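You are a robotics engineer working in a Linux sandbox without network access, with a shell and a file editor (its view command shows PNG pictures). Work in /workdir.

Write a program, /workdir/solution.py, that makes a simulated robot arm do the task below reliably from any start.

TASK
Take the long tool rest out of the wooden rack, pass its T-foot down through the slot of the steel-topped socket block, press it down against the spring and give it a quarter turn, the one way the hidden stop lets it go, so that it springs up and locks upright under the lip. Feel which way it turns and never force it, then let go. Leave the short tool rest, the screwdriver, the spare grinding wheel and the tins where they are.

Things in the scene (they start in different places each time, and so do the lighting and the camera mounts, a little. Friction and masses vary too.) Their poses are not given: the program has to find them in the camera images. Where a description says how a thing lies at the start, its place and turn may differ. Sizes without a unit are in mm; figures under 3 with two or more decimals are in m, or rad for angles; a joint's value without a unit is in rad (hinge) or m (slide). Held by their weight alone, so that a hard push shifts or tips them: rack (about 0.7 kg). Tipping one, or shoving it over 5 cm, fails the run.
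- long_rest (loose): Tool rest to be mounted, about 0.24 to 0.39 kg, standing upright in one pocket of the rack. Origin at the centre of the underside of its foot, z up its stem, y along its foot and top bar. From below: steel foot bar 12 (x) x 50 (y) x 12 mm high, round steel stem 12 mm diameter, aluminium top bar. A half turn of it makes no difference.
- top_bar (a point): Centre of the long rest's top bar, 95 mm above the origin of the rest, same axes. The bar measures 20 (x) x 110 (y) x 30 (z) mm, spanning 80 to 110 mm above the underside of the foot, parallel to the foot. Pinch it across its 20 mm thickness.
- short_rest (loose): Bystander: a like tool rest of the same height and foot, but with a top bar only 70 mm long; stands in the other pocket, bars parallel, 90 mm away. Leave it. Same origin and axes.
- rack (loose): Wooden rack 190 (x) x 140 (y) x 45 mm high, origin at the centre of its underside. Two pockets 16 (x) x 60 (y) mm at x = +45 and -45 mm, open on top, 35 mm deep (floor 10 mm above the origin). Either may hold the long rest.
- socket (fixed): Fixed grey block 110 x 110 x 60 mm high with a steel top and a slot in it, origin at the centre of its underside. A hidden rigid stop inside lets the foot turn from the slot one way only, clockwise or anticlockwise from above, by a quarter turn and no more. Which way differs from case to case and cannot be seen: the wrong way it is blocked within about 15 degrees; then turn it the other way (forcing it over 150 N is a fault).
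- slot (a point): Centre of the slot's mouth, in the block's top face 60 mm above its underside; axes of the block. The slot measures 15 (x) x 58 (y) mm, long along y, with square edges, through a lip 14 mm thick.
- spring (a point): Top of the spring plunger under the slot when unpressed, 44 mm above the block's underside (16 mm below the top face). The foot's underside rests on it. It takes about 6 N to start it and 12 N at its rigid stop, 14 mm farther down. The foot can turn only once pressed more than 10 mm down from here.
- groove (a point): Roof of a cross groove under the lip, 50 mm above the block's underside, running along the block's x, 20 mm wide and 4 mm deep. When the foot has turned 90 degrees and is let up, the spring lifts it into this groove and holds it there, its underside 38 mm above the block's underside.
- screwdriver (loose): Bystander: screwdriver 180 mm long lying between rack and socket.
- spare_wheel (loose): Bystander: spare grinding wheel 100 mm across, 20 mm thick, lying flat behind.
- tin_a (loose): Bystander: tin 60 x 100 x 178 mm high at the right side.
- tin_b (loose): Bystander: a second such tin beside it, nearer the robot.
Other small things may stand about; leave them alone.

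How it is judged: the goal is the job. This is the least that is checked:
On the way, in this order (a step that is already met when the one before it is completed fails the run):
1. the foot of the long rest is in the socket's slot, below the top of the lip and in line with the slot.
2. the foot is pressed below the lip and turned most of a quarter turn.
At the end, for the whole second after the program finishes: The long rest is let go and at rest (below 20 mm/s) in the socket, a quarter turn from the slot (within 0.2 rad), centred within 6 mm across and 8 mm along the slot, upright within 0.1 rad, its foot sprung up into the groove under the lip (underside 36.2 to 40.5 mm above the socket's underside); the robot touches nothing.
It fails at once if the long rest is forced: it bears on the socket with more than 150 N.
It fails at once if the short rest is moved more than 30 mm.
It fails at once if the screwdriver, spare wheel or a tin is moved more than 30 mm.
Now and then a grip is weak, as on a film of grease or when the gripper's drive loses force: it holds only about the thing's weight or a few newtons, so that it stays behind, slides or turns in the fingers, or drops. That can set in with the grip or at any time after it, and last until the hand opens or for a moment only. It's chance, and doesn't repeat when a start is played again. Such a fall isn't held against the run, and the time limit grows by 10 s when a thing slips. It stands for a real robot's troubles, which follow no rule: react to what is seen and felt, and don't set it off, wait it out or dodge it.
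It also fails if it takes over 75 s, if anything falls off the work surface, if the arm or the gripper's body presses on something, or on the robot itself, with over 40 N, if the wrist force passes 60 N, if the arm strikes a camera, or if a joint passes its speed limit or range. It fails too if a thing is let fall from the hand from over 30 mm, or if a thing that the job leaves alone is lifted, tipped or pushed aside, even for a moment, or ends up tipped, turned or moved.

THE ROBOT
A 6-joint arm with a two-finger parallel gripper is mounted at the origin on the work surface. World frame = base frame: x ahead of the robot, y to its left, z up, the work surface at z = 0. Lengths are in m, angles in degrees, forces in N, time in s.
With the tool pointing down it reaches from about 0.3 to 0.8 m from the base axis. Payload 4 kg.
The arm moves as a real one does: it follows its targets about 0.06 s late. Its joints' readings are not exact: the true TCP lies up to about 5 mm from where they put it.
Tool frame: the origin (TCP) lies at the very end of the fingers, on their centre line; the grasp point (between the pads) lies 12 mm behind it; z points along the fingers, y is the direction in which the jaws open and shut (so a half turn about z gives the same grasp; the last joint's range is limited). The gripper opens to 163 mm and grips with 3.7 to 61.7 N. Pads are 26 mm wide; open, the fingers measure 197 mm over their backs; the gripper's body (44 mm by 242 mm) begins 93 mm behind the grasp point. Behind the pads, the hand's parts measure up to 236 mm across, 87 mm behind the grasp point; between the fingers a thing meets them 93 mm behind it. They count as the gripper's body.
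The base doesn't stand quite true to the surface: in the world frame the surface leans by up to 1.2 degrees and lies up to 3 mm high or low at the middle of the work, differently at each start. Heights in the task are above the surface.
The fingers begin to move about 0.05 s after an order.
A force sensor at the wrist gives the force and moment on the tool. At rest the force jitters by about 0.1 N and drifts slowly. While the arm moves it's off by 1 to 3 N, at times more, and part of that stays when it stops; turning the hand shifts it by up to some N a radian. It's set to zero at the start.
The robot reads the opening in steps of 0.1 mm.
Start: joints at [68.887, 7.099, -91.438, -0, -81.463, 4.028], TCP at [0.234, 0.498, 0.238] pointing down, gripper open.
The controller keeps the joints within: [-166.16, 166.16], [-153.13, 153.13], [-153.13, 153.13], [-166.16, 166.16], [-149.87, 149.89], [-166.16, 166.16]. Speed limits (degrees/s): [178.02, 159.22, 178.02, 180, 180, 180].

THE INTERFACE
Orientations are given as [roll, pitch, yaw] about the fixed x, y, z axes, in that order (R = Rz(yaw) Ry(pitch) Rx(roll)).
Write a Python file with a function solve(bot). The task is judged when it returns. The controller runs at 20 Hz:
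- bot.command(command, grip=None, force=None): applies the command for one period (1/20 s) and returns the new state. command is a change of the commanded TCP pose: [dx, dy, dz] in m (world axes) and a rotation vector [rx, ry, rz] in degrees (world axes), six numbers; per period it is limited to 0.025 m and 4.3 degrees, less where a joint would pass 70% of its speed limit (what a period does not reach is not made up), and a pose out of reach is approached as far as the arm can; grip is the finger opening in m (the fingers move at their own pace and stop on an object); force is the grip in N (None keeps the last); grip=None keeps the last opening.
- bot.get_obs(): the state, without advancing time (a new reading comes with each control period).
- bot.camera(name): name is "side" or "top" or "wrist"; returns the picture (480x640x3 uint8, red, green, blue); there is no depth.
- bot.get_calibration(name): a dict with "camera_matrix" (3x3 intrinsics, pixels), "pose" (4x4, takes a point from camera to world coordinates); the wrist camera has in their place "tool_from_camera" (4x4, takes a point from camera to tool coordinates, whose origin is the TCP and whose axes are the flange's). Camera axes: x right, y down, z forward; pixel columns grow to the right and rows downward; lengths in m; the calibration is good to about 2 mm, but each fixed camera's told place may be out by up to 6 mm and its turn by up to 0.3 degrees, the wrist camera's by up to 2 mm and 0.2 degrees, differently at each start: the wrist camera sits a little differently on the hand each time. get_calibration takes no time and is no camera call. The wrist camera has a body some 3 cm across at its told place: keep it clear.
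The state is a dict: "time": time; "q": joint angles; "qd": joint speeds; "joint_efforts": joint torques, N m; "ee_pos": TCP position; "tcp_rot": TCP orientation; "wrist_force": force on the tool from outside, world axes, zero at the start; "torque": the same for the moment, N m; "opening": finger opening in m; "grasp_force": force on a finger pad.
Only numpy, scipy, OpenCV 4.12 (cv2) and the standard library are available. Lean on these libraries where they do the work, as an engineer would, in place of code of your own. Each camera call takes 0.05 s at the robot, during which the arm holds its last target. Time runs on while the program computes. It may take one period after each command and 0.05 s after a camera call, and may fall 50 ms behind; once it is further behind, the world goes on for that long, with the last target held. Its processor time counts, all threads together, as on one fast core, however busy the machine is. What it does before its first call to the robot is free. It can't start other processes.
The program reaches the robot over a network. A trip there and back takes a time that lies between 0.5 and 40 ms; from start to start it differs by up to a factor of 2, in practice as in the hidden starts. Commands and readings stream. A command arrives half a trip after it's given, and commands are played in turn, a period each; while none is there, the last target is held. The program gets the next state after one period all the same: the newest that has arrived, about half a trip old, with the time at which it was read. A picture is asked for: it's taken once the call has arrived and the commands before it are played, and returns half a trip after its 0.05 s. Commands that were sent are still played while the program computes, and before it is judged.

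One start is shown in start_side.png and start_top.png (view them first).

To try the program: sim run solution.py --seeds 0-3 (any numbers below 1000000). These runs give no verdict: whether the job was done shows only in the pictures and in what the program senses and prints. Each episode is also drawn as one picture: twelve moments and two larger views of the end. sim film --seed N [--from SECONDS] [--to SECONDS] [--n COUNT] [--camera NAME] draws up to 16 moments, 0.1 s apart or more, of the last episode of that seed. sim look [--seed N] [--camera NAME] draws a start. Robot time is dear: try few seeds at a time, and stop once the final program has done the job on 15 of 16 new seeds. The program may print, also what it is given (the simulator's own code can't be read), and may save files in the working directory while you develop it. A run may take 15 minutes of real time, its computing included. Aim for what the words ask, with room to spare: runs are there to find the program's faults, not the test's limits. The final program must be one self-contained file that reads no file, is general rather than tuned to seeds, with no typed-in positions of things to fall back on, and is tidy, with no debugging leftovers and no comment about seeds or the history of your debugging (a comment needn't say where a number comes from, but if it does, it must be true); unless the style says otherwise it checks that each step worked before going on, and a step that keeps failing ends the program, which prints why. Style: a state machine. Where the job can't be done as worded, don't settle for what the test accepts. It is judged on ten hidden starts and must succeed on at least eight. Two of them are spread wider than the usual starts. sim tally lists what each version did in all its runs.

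View /workdir/start_side.png

View /workdir/start_top.png

```bash
cd /workdir; ls -la; sim --help; sim run --help; sim look --help; nproc; python3 -V
```

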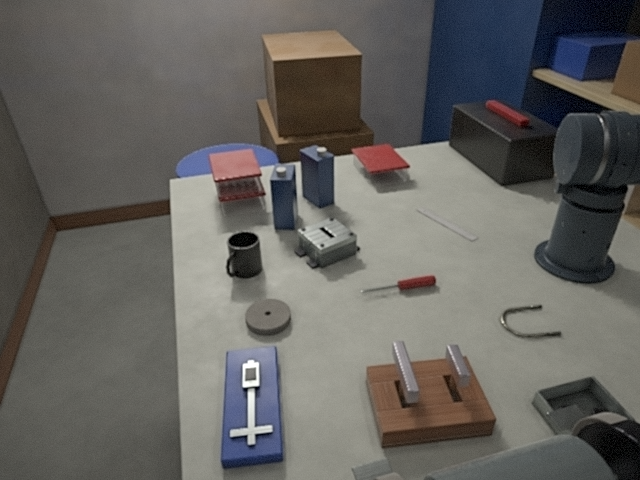

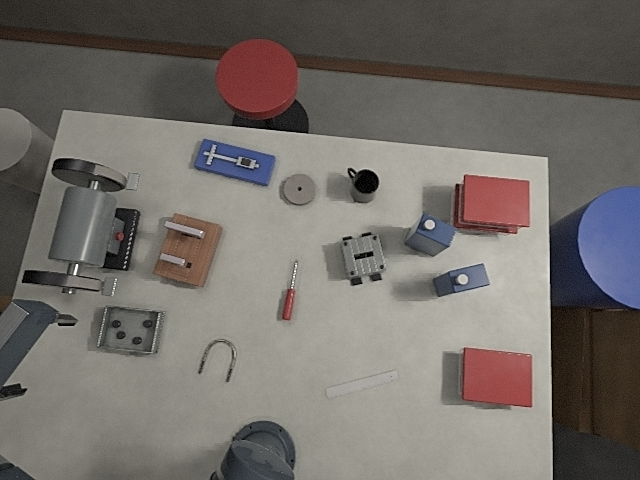

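```text
total 848
drwxr-xr-x  3 agent agent   4096 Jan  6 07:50 .
drwxr-xr-x 23 root  root    4096 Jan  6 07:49 ..
drwxr-xr-x  2 agent agent   4096 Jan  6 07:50 pics
-rw-r--r--  1 agent agent 431908 Jan  1  1970 start_side.png
-rw-r--r--  1 agent agent 421394 Jan  1  1970 start_top.png
usage: sim [-h] {run,look,film,tally} ...

positional arguments:
  {run,look,film,tally}

options:
  -h, --help            show this help message and exit
usage: sim run [-h] [--seeds SEEDS] [--film] program

positional arguments:
  program

options:
  -h, --help     show this help message and exit
  --seeds SEEDS
  --film
usage: sim look [-h] [--seed SEED] [--camera CAMERA]

options:
  -h, --help       show this help message and exit
  --seed SEED
  --camera CAMERA
4
Python 3.13.15
```

```bash
cd /workdir; for s in 1 2 3 4 5 6; do sim look --seed $s --camera top; done; sim look --seed 1 --camera wrist; sim look --seed 1; ls pics; sim film --help; sim tally; python3 -c "import cv2, scipy, matplotlib"
```

```text
picture: /workdir/pics/look_1.png
picture: /workdir/pics/look_2.png
picture: /workdir/pics/look_3.png
picture: /workdir/pics/look_4.png
picture: /workdir/pics/look_5.png
picture: /workdir/pics/look_6.png
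picture: /workdir/pics/look_7.png
picture: /workdir/pics/look_8.png
look_1.png
look_2.png
look_3.png
look_4.png
look_5.png
look_6.png
look_7.png
look_8.png
usage: sim film [-h] [--seed SEED] [--from START] [--to STOP] [--n N]
                [--camera CAMERA]

options:
  -h, --help       show this help message and exit
  --seed SEED
  --from START
  --to STOP
  --n N
  --camera CAMERA
no runs yet
Traceback (most recent call last):
  File "<string>", line 1, in <module>
    import cv2, scipy, matplotlib
ModuleNotFoundError: No module named 'matplotlib'
```

```bash
cd /workdir; python3 -c "
import cv2,numpy as np
im=[cv2.imread(f'pics/look_{i}.png') for i in range(1,9)]
print([i.shape for i in im])
cv2.imwrite('m.png',np.vstack([np.hstack(im[0:3]),np.hstack(im[3:6])]))"
```

View /workdir/m.png

View /workdir/pics/look_7.png

```text
[(480, 640, 3), (480, 640, 3), (480, 640, 3), (480, 640, 3), (480, 640, 3), (480, 640, 3), (480, 640, 3), (480, 640, 3)]
```

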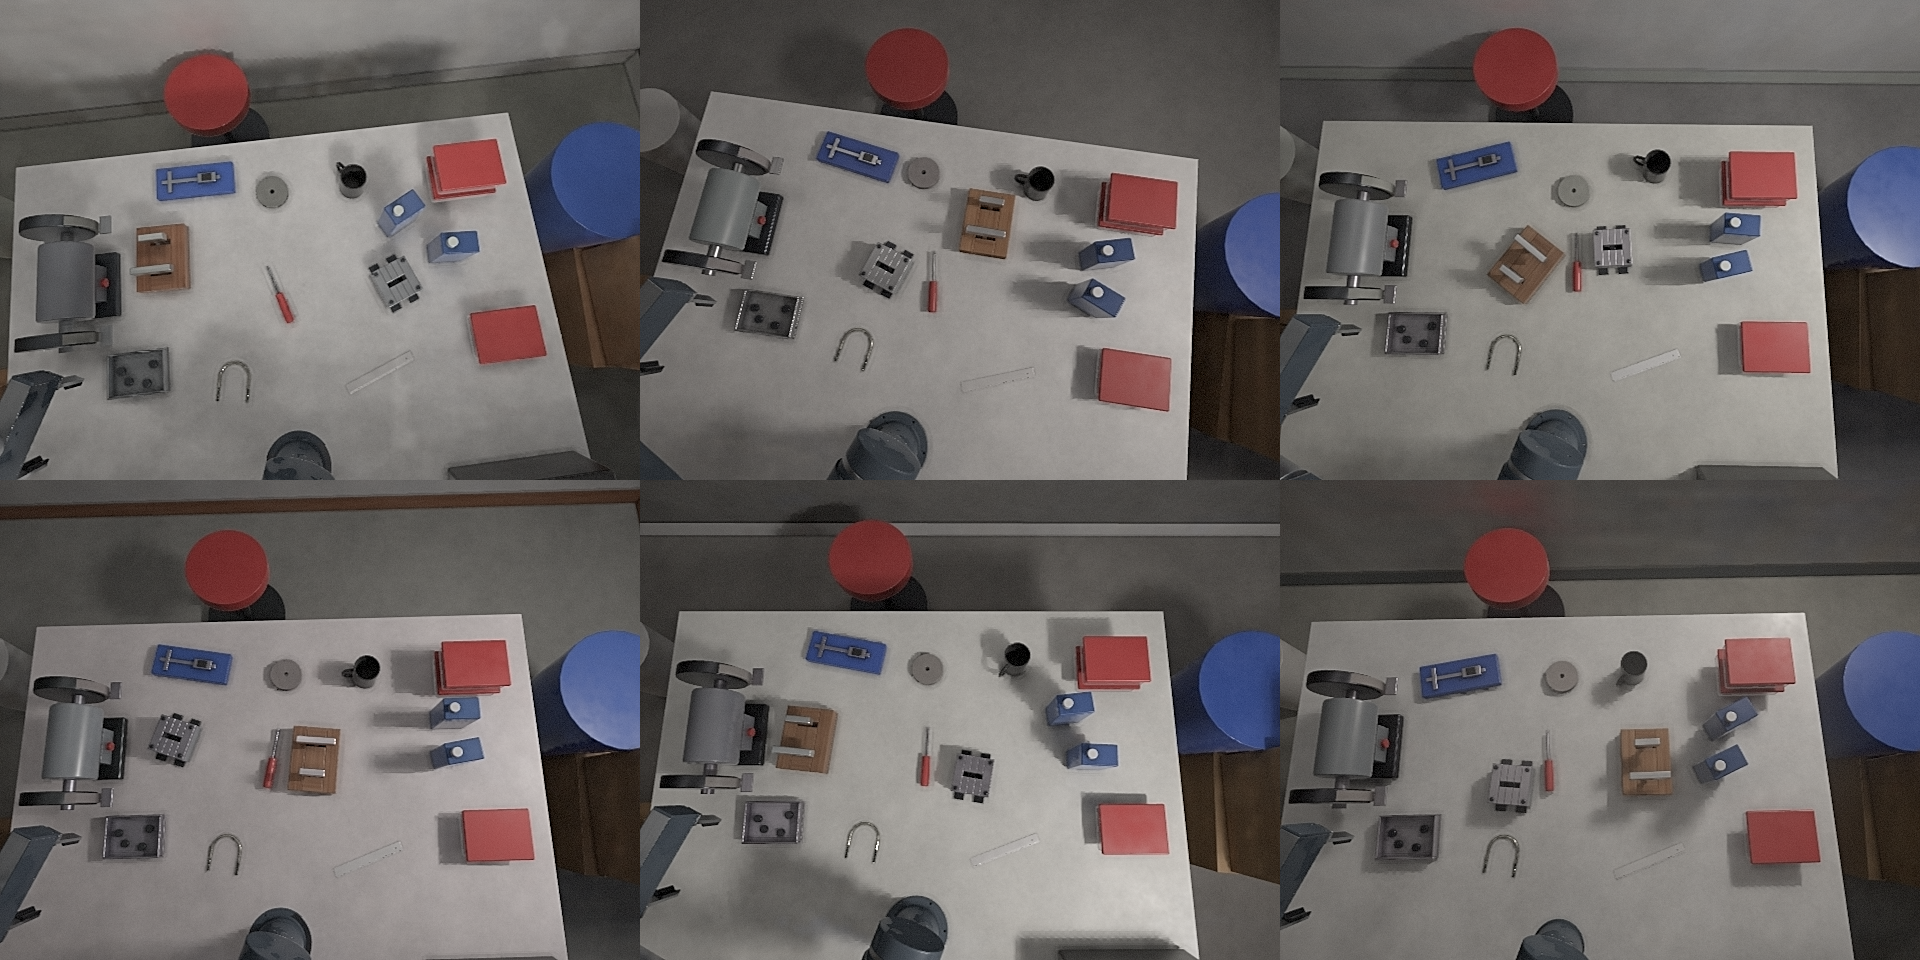

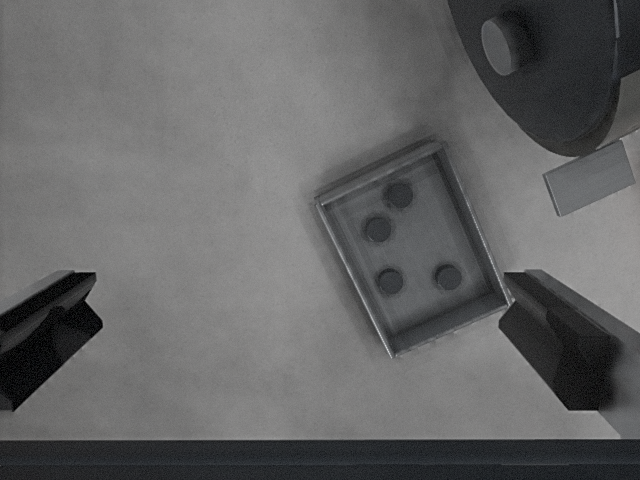

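```bash
cd /workdir; mkdir -p d; cat > p0.py <<'E'
import numpy as np, pickle
np.set_printoptions(precision=4,suppress=True)
def solve(bot):
    print(bot.get_obs())
    for n in ('top','side','wrist'): print(n,bot.get_calibration(n))
    print([a for a in dir(bot) if not a.startswith('_')])
E
sim run p0.py --seeds 1
```

```text
seed 1: ran (1.3 s)
  peaks (forces smoothed over 0.04 s; joint_speed as a share of its limit): {'wrist_N': 0.03, 'joint_speed': 0.0}
  printed:
    {'time': 0.0, 'q': array([ 68.8872,   7.1245, -91.5041,   0.0027, -81.4632,   4.028 ]), 'qd': array([-0.0163,  0.0173, -0.0379, -0.003 ,  0.0475,  0.0405]), 'joint_efforts': array([ -0.4431, -28.4055,  23.5897,  -0.9313,   0.0728,   0.0473]), 'ee_pos': array([0.2334, 0.4974, 0.2377]), 'tcp_rot': array([179.9962,   0.0918,  64.8588]), 'wrist_force': array([0., 0., 0.]), 'torque': array([0.0052, 0.0035, 0.002 ]), 'grasp_force': 0.0, 'opening': 0.163308}
    top {'camera_matrix': array([[402.637 ,   0.    , 326.0401],
           [  0.    , 402.637 , 238.6817],
           [  0.    ,   0.    ,   1.    ]]), 'pose': array([[-0.1215, -0.9741,  0.1908,  0.384 ],
           [-0.9926,  0.1189, -0.025 , -0.1161],
           [ 0.0017, -0.1924, -0.9813,  1.206 ],
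           [ 0.    ,  0.    ,  0.    ,  1.    ]])}
    side {'camera_matrix': array([[482.952 ,   0.    , 320.8402],
           [  0.    , 482.952 , 246.1247],
           [  0.    ,   0.    ,   1.    ]]), 'pose': array([[-0.9557,  0.1462, -0.2554,  0.879 ],
           [ 0.2939,  0.5144, -0.8056,  0.7908],
           [ 0.0136, -0.845 , -0.5346,  0.7139],
           [ 0.    ,  0.    ,  0.    ,  1.    ]])}
    wrist {'camera_matrix': array([[453.8211,   0.    , 323.4216],
           [  0.    , 453.8211, 232.6256],
           [  0.    ,   0.    ,   1.    ]]), 'tool_from_camera': array([[ 0.0007, -0.9708, -0.24  ,  0.0701],
           [ 1.    ,  0.0007,  0.0001,  0.0083],
           [ 0.    , -0.24  ,  0.9708, -0.1741],
           [ 0.    ,  0.    ,  0.    ,  1.    ]])}
    ['PlanningError', 'camera', 'command', 'get_calibration', 'get_obs']
1 run
```

```bash
cd /workdir; cat > p1.py <<'E'
import numpy as np, pickle, glob
def solve(bot):
    d={n:(bot.camera(n),bot.get_calibration(n)) for n in ('top','side','wrist')}
    import os,time
    k=time.time_ns()
    pickle.dump(d,open(f'/workdir/d/s{k}.pkl','wb')); print(k)
E
sim run p1.py --seeds 0-11 | grep -v peaks | paste - - - ; ls d
```

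```text
seed 0: ran (1.51 s)	  printed:	    1799221952236267656
seed 1: ran (1.51 s)	  printed:	    1799221951721318644
seed 2: ran (1.52 s)	  printed:	    1799221951672827443
seed 3: ran (1.51 s)	  printed:	    1799221951584991244
seed 4: ran (1.51 s)	  printed:	    1799221954474818370
seed 5: ran (1.52 s)	  printed:	    1799221954438546071
seed 6: ran (1.51 s)	  printed:	    1799221954783836119
seed 7: ran (1.53 s)	  printed:	    1799221956458252994
seed 8: ran (1.54 s)	  printed:	    1799221958202594986
seed 9: ran (1.52 s)	  printed:	    1799221958238087054
seed 10: ran (1.54 s)	  printed:	    1799221958932879449
seed 11: ran (1.52 s)	  printed:	    1799221959811684902
12 run		
s1799221951584991244.pkl
s1799221951672827443.pkl
s1799221951721318644.pkl
s1799221952236267656.pkl
s1799221954438546071.pkl
s1799221954474818370.pkl
s1799221954783836119.pkl
s1799221956458252994.pkl
s1799221958202594986.pkl
s1799221958238087054.pkl
s1799221958932879449.pkl
s1799221959811684902.pkl
```

```bash
cd /workdir/d; i=0; for k in 1799221952236267656 1799221951721318644 1799221951672827443 1799221951584991244 1799221954474818370 1799221954438546071 1799221954783836119 1799221956458252994 1799221958202594986 1799221958238087054 1799221958932879449 1799221959811684902; do mv s$k.pkl snap$i.pkl; i=$((i+1)); done; cd ..; cat > v.py <<'E'
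import cv2,numpy as np,pickle
def rect(img,cal,z,res=0.002,x0=0.85,y0=0.55,w=550,h=300):
    K=cal['camera_matrix'];T=np.linalg.inv(cal['pose'])
    A=np.array([[0,-res,x0],[-res,0,y0],[0,0,z],[0,0,1]])
    H=K@T[:3]@A
    return cv2.warpPerspective(img,H,(w,h),flags=cv2.INTER_CUBIC|cv2.WARP_INVERSE_MAP)
ims=[]
for i in range(12):
    d=pickle.load(open(f'd/snap{i}.pkl','rb'))
    ims.append(rect(*d['top'],0.06)[...,::-1]); print(d['top'][1]['pose'][:3,3],d['side'][1]['pose'][:3,3],d['wrist'][1]['tool_from_camera'][:3,3],d['wrist'][1]['camera_matrix'][0])
cv2.imwrite('m.png',np.vstack([np.hstack(ims[i:i+3]) for i in (0,3,6,9)]))
E
python3 v.py
```

View /workdir/m.png

```text
[ 0.36515351 -0.15166438  1.22313253] [0.85088879 0.78441906 0.73664886] [ 0.07008869  0.00825245 -0.17407579] [453.8210538    0.         323.42160092]
[ 0.3840254  -0.11605432  1.20598048] [0.8789803  0.79078325 0.71394509] [ 0.07008864  0.00825294 -0.17407612] [453.8210538    0.         323.42160092]
[ 0.3576601  -0.16272298  1.20190384] [0.84952525 0.7907188  0.7409272 ] [ 0.07008847  0.00825342 -0.17407646] [453.8210538    0.         323.42160092]
[ 0.36633204 -0.15664615  1.22971057] [0.85374431 0.79892296 0.72484513] [ 0.07008848  0.00825272 -0.17407599] [453.8210538    0.         323.42160092]
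[ 0.3952207  -0.14221137  1.23169376] [0.85206728 0.80400927 0.7145169 ] [ 0.07008875  0.008253   -0.17407614] [453.8210538    0.         323.42160092]
[ 0.36838653 -0.15951486  1.23279441] [0.8573393  0.77674697 0.7526843 ] [ 0.07008847  0.0082531  -0.17407625] [453.8210538    0.         323.42160092]
[ 0.37688321 -0.13760953  1.20627286] [0.86230401 0.81380715 0.71238367] [ 0.07008857  0.00825286 -0.17407607] [453.8210538    0.         323.42160092]
[ 0.33760654 -0.15782624  1.20964002] [0.83645845 0.77482419 0.73613705] [ 0.07008852  0.00825333 -0.17407639] [453.8210538    0.         323.42160092]
[ 0.3726752  -0.12180371  1.2381065 ] [0.88043548 0.81148246 0.71489948] [ 0.07008828  0.00825346 -0.17407651] [453.8210538    0.         323.42160092]
[ 0.39522983 -0.13445396  1.2214617 ] [0.85249667 0.81861888 0.71123041] [ 0.07008922  0.00825325 -0.17407624] [453.8210538    0.         323.42160092]
[ 0.37709444 -0.15437249  1.22774532] [0.87111844 0.81036957 0.72180593] [ 0.07008883  0.00825271 -0.17407594] [453.8210538    0.         323.42160092]
[ 0.3658458  -0.12868329  1.23217336] [0.86175114 0.78340883 0.72159827] [ 0.07008851  0.00825379 -0.17407669] [453.8210538    0.         323.42160092]
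```

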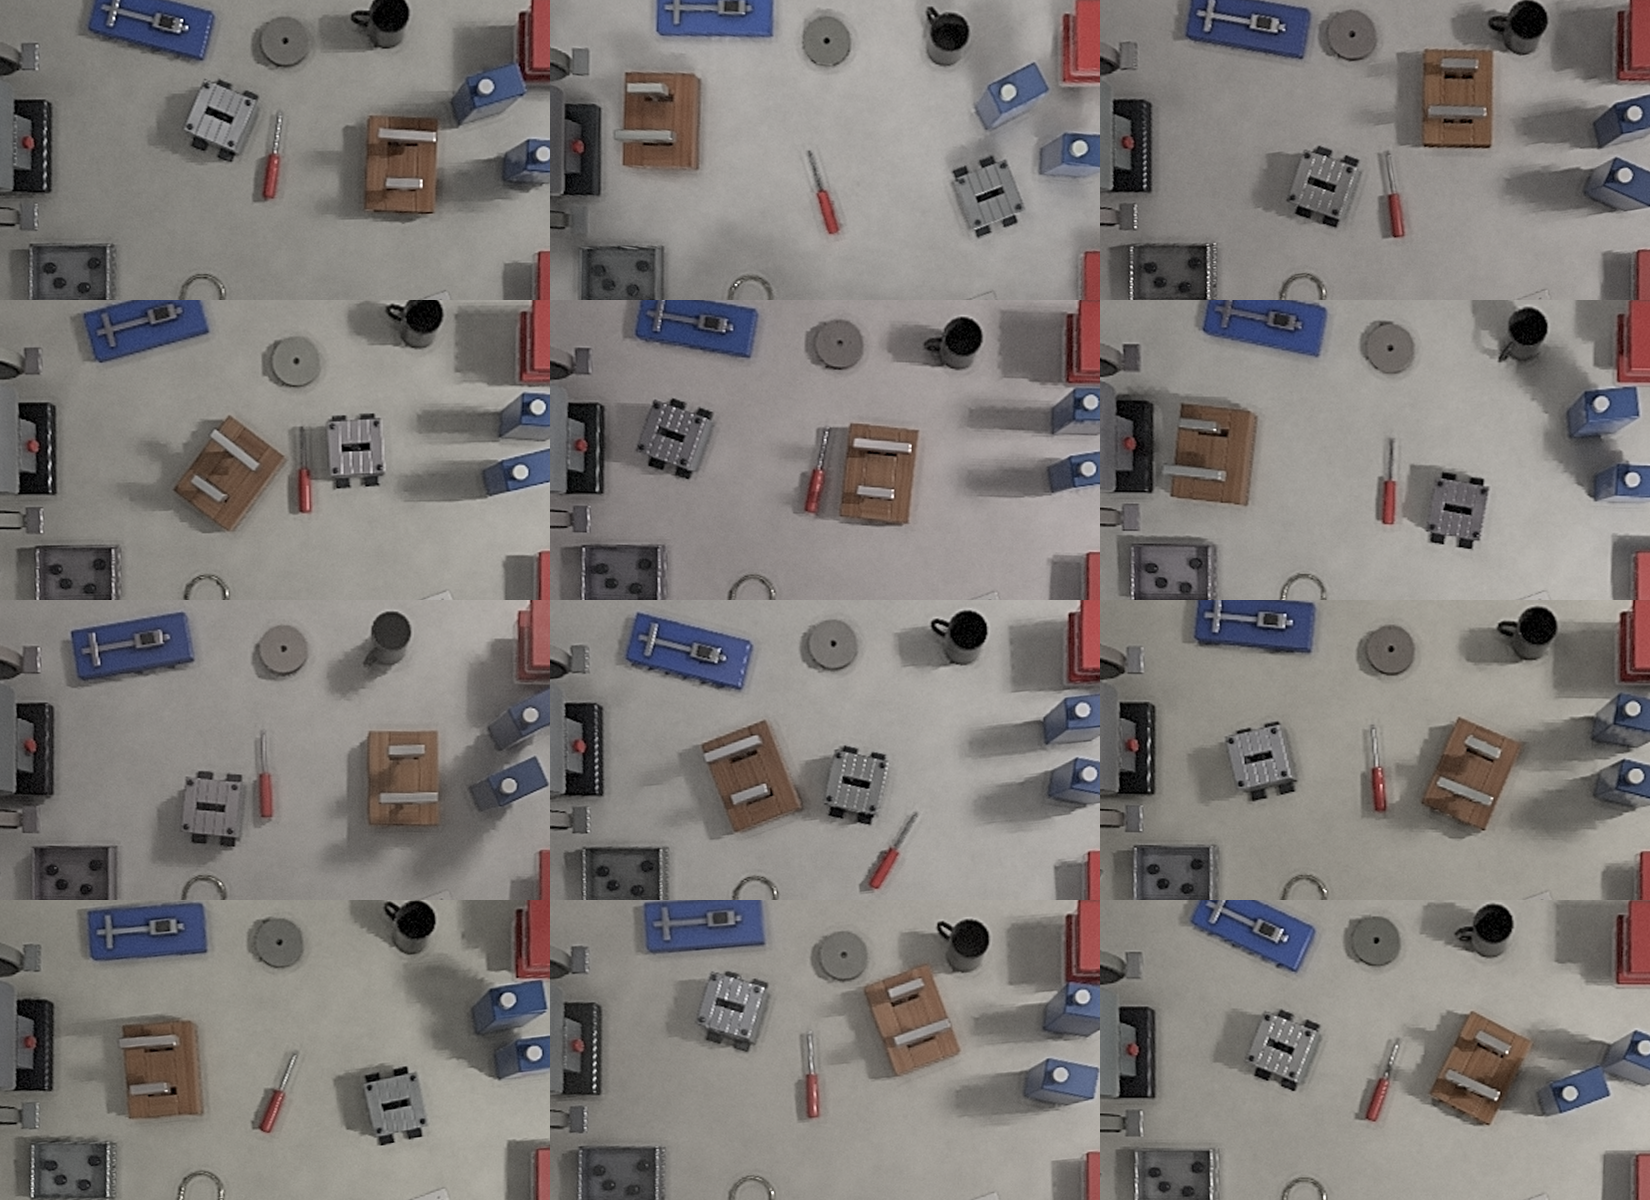

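```bash
cd /workdir; cat > v2.py <<'E'
from v import *
ims=[]
for i,(x,y) in [(1,(.46,-.33)),(5,(.43,-.165)),(6,(.43,.125)),(10,(.635,.18))]:
    d=pickle.load(open(f'd/snap{i}.pkl','rb'))
    ims.append(rect(*d['top'],0.06,0.0005,x+.1,y+.1,400,400)[...,::-1])
for i,(x,y) in [(1,(.61,.34)),(3,(.5,.1)),(6,(.5,-.25)),(11,(.51,-.21))]:
    d=pickle.load(open(f'd/snap{i}.pkl','rb'))
    ims.append(rect(*d['top'],0.12,0.0007,x+.14,y+.14,400,400)[...,::-1])
cv2.imwrite('m.png',np.vstack([np.hstack(ims[:4]),np.hstack(ims[4:])]))
E
python3 v2.py >/dev/null
```

View /workdir/m.png

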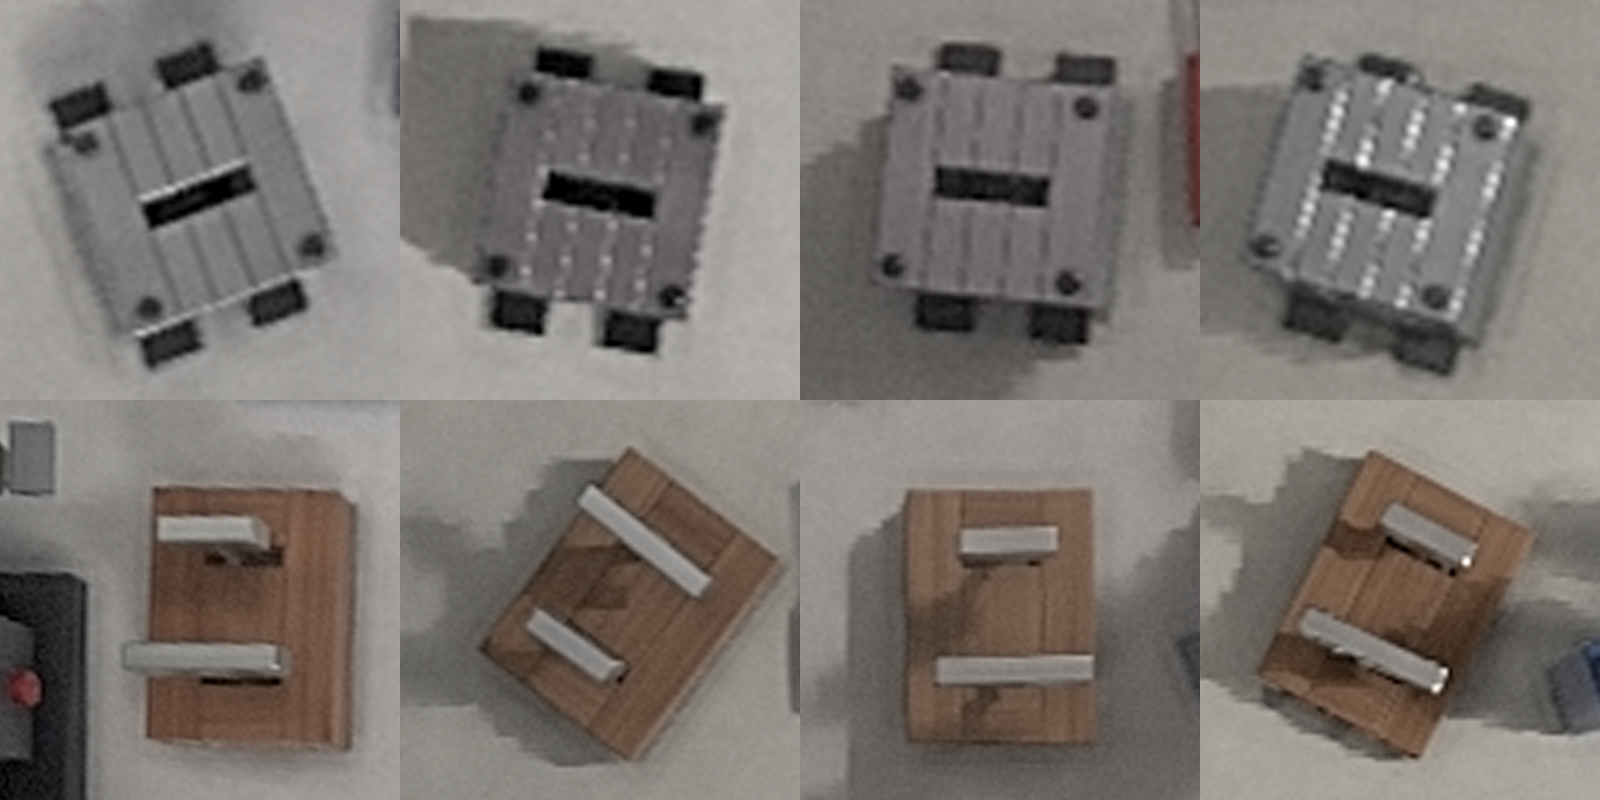

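```bash
cd /workdir; cat > base.py <<'E'
import numpy as np, cv2
from scipy.spatial.transform import Rotation as Rot
cv2.setNumThreads(1)
def pose(p=(0,0,0),yaw=0.0):
    T=np.eye(4);T[:3,:3]=Rot.from_euler('z',yaw,degrees=True).as_matrix();T[:3,3]=p;return T
class View:
    def __init__(s,img,K,T): s.img,s.K,s.T=img,K,T
    def project(s,P):
        c=(np.asarray(P)-s.T[:3,3])@s.T[:3,:3]@s.K.T
        return c[...,:2]/c[...,2:]
    def flatten(s,frame,size,res,img=None):
        w,h=int(round(size[0]/res))|1,int(round(size[1]/res))|1
        A=np.array([[res,0,-res*(w//2)],[0,res,-res*(h//2)],[0,0,0],[0,0,1]])
        H=s.K@(np.linalg.inv(s.T)@frame)[:3]@A
        return cv2.warpPerspective(s.img if img is None else img,H,(w,h),flags=cv2.INTER_LINEAR|cv2.WARP_INVERSE_MAP,borderMode=cv2.BORDER_REPLICATE)
def wood(img):
    hsv=cv2.cvtColor(cv2.GaussianBlur(img,(0,0),1),cv2.COLOR_RGB2HSV)
    return cv2.inRange(hsv,(5,75,25),(22,255,255))
def find_rack(v):
    res=.002;c=np.array([.53,0,.045])
    m=wood(v.flatten(pose(c),(.64,1.1),res))
    m=cv2.morphologyEx(m,cv2.MORPH_OPEN,np.ones((3,3)))
    m=cv2.morphologyEx(m,cv2.MORPH_CLOSE,cv2.getStructuringElement(cv2.MORPH_ELLIPSE,(21,21)))
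    out=[]
    for k in cv2.findContours(m,cv2.RETR_EXTERNAL,cv2.CHAIN_APPROX_SIMPLE)[0]:
        (u,w),(a,b),ang=cv2.minAreaRect(k)
        if a<b:a,b,ang=b,a,ang+90
        out.append((abs(a*res-.19)+abs(b*res-.14),c[:2]+(np.array([u,w])-np.array(m.shape[::-1])//2)*res,(ang+90)%180-90))
    return sorted(out,key=lambda t:t[0])[0]
def find_socket(v):
    res=.002;c=np.array([.53,0,.06])
    g=cv2.cvtColor(v.flatten(pose(c),(.64,1.1),res),cv2.COLOR_RGB2GRAY)
    g=cv2.morphologyEx(g,cv2.MORPH_OPEN,np.ones((3,3)))
    t=np.full((221,221),255,np.uint8)
    cv2.rectangle(t,(95,52),(125,168),0,-1)
    for a in(22,198):
        for b in (22,198): cv2.circle(t,(a,b),13,70,-1)
    out=[]
    for ang in range(-90,90,5):
        r=cv2.warpAffine(t,cv2.getRotationMatrix2D((110,110),-ang,1),(221,221),borderValue=255)
        r=cv2.GaussianBlur(cv2.resize(r,(55,55),interpolation=cv2.INTER_AREA),(0,0),.8)
        _,s,_,l=cv2.minMaxLoc(cv2.matchTemplate(g,r,cv2.TM_CCOEFF_NORMED))
        out.append((s,c[:2]+(np.array(l)+27-np.array(g.shape[::-1])//2)*res,ang))
    out.sort(key=lambda t:-t[0])
    return out[0],[o for o in out if np.linalg.norm(o[1]-out[0][1])>.05][:1]
class Arm:
    def __init__(s,bot):
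        s.bot=bot;s.o=bot.get_obs();s.p=np.array(s.o['ee_pos']);s.R=Rot.from_euler('xyz',s.o['tcp_rot'],degrees=True);s.log=[]
    def step(s,p=None,R=None,grip=None,force=None):
        p=s.p if p is None else np.array(p);R=s.R if R is None else R
        s.o=s.bot.command(np.r_[p-s.p,(R*s.R.inv()).as_rotvec(degrees=True)],grip=grip,force=force);s.p,s.R=p,R
        s.log.append(dict(s.o,cp=p,cR=R.as_euler('xyz',degrees=True)))
    def wait(s,n,**k):
        for _ in range(n):s.step(**k)
    def move(s,p,yaw,v=.25,w=70):
        p0=s.p;y0=s.yaw;p=np.array(p)
        n=int(max(np.linalg.norm(p-p0)/v*1.5,abs(yaw-y0)/w*1.5,.3)*20)+1
        for i in range(1,n+1):
            t=i/n;t=t*t*(3-2*t)
            s.step(p0+(p-p0)*t,Rot.from_euler('xyz',[180,0,y0+(yaw-y0)*t],degrees=True))
        s.yaw=yaw
    def look(s):
        img=s.bot.camera('wrist');c=s.bot.get_calibration('wrist');o=s.bot.get_obs()
        T=np.eye(4);T[:3,:3]=Rot.from_euler('xyz',o['tcp_rot'],degrees=True).as_matrix();T[:3,3]=o['ee_pos']
        return dict(img=img,K=c['camera_matrix'],T=T@c['tool_from_camera'],tool=T)
E
cat > t1.py <<'E'
from base import *
import pickle,time
np.set_printoptions(precision=3,suppress=True)
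for i in range(12):
    img,c=pickle.load(open(f'd/snap{i}.pkl','rb'))['top']
    v=View(img,c['camera_matrix'],c['pose']);t=time.time()
    print(i,find_rack(v),find_socket(v),round(time.time()-t,2))
E
python3 t1.py
```

```text
0 (0.0032747955322265654, array([ 0.522, -0.253]), -1.7899093627929688) ((0.7596898674964905, array([0.622, 0.114]), -25), [(0.5435044765472412, array([0.518, 0.014]), 65)]) 0.17
1 (0.0077882080078124916, array([0.614, 0.336]), -1.2730331420898438) ((0.7687810659408569, array([ 0.462, -0.33 ]), 20), [(0.6174871325492859, array([ 0.412, -0.008]), -60)]) 0.16
2 (0.006000000000000005, array([ 0.657, -0.163]), 0.0) ((0.7465910315513611, array([0.482, 0.108]), -20), [(0.6430482864379883, array([ 0.7  , -0.168]), 0)]) 0.15
3 (0.005600021362304697, array([0.505, 0.097]), -36.86989974975586) ((0.8661712408065796, array([ 0.556, -0.16 ]), 5), [(0.6180334091186523, array([0.27 , 0.174]), 65)]) 0.16
4 (0.008676971435546882, array([ 0.505, -0.106]), -6.418785095214844) ((0.7474076151847839, array([0.582, 0.31 ]), -20), [(0.6061580181121826, array([0.272, 0.182]), 60)]) 0.16
5 (0.008934616088867198, array([0.545, 0.332]), -6.8427734375) ((0.7933575510978699, array([ 0.432, -0.164]), -10), [(0.5852704048156738, array([0.286, 0.17 ]), 40)]) 0.17
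6 (0.010000000000000009, array([ 0.494, -0.258]), 0.0) ((0.8838156461715698, array([0.436, 0.13 ]), -5), [(0.572603702545166, array([0.376, 0.162]), -30)]) 0.19
7 (0.005195724487304709, array([0.5  , 0.153]), 21.03750991821289) ((0.7825049161911011, array([ 0.486, -0.06 ]), -10), [(0.5784249305725098, array([ 0.404, -0.166]), 55)]) 0.16
8 (0.0027935485839843677, array([ 0.504, -0.192]), -23.629379272460938) ((0.8184061050415039, array([0.536, 0.236]), 15), [(0.5979414582252502, array([0.47, 0.25]), -30)]) 0.16
9 (0.0037918090820312222, array([0.513, 0.233]), 4.316027641296387) ((0.7617928981781006, array([ 0.442, -0.242]), 10), [(0.5981174111366272, array([0.422, 0.018]), 60)]) 0.16
10 (0.008114898681640614, array([ 0.615, -0.173]), 20.376434326171875) ((0.7868658304214478, array([0.64 , 0.192]), -15), [(0.5524804592132568, array([0.278, 0.176]), 50)]) 0.16
11 (0.0015187683105468697, array([ 0.514, -0.211]), -27.072078704833984) ((0.7180560231208801, array([0.558, 0.19 ]), -20), [(0.5820009708404541, array([0.442, 0.008]), 60)]) 0.15
```

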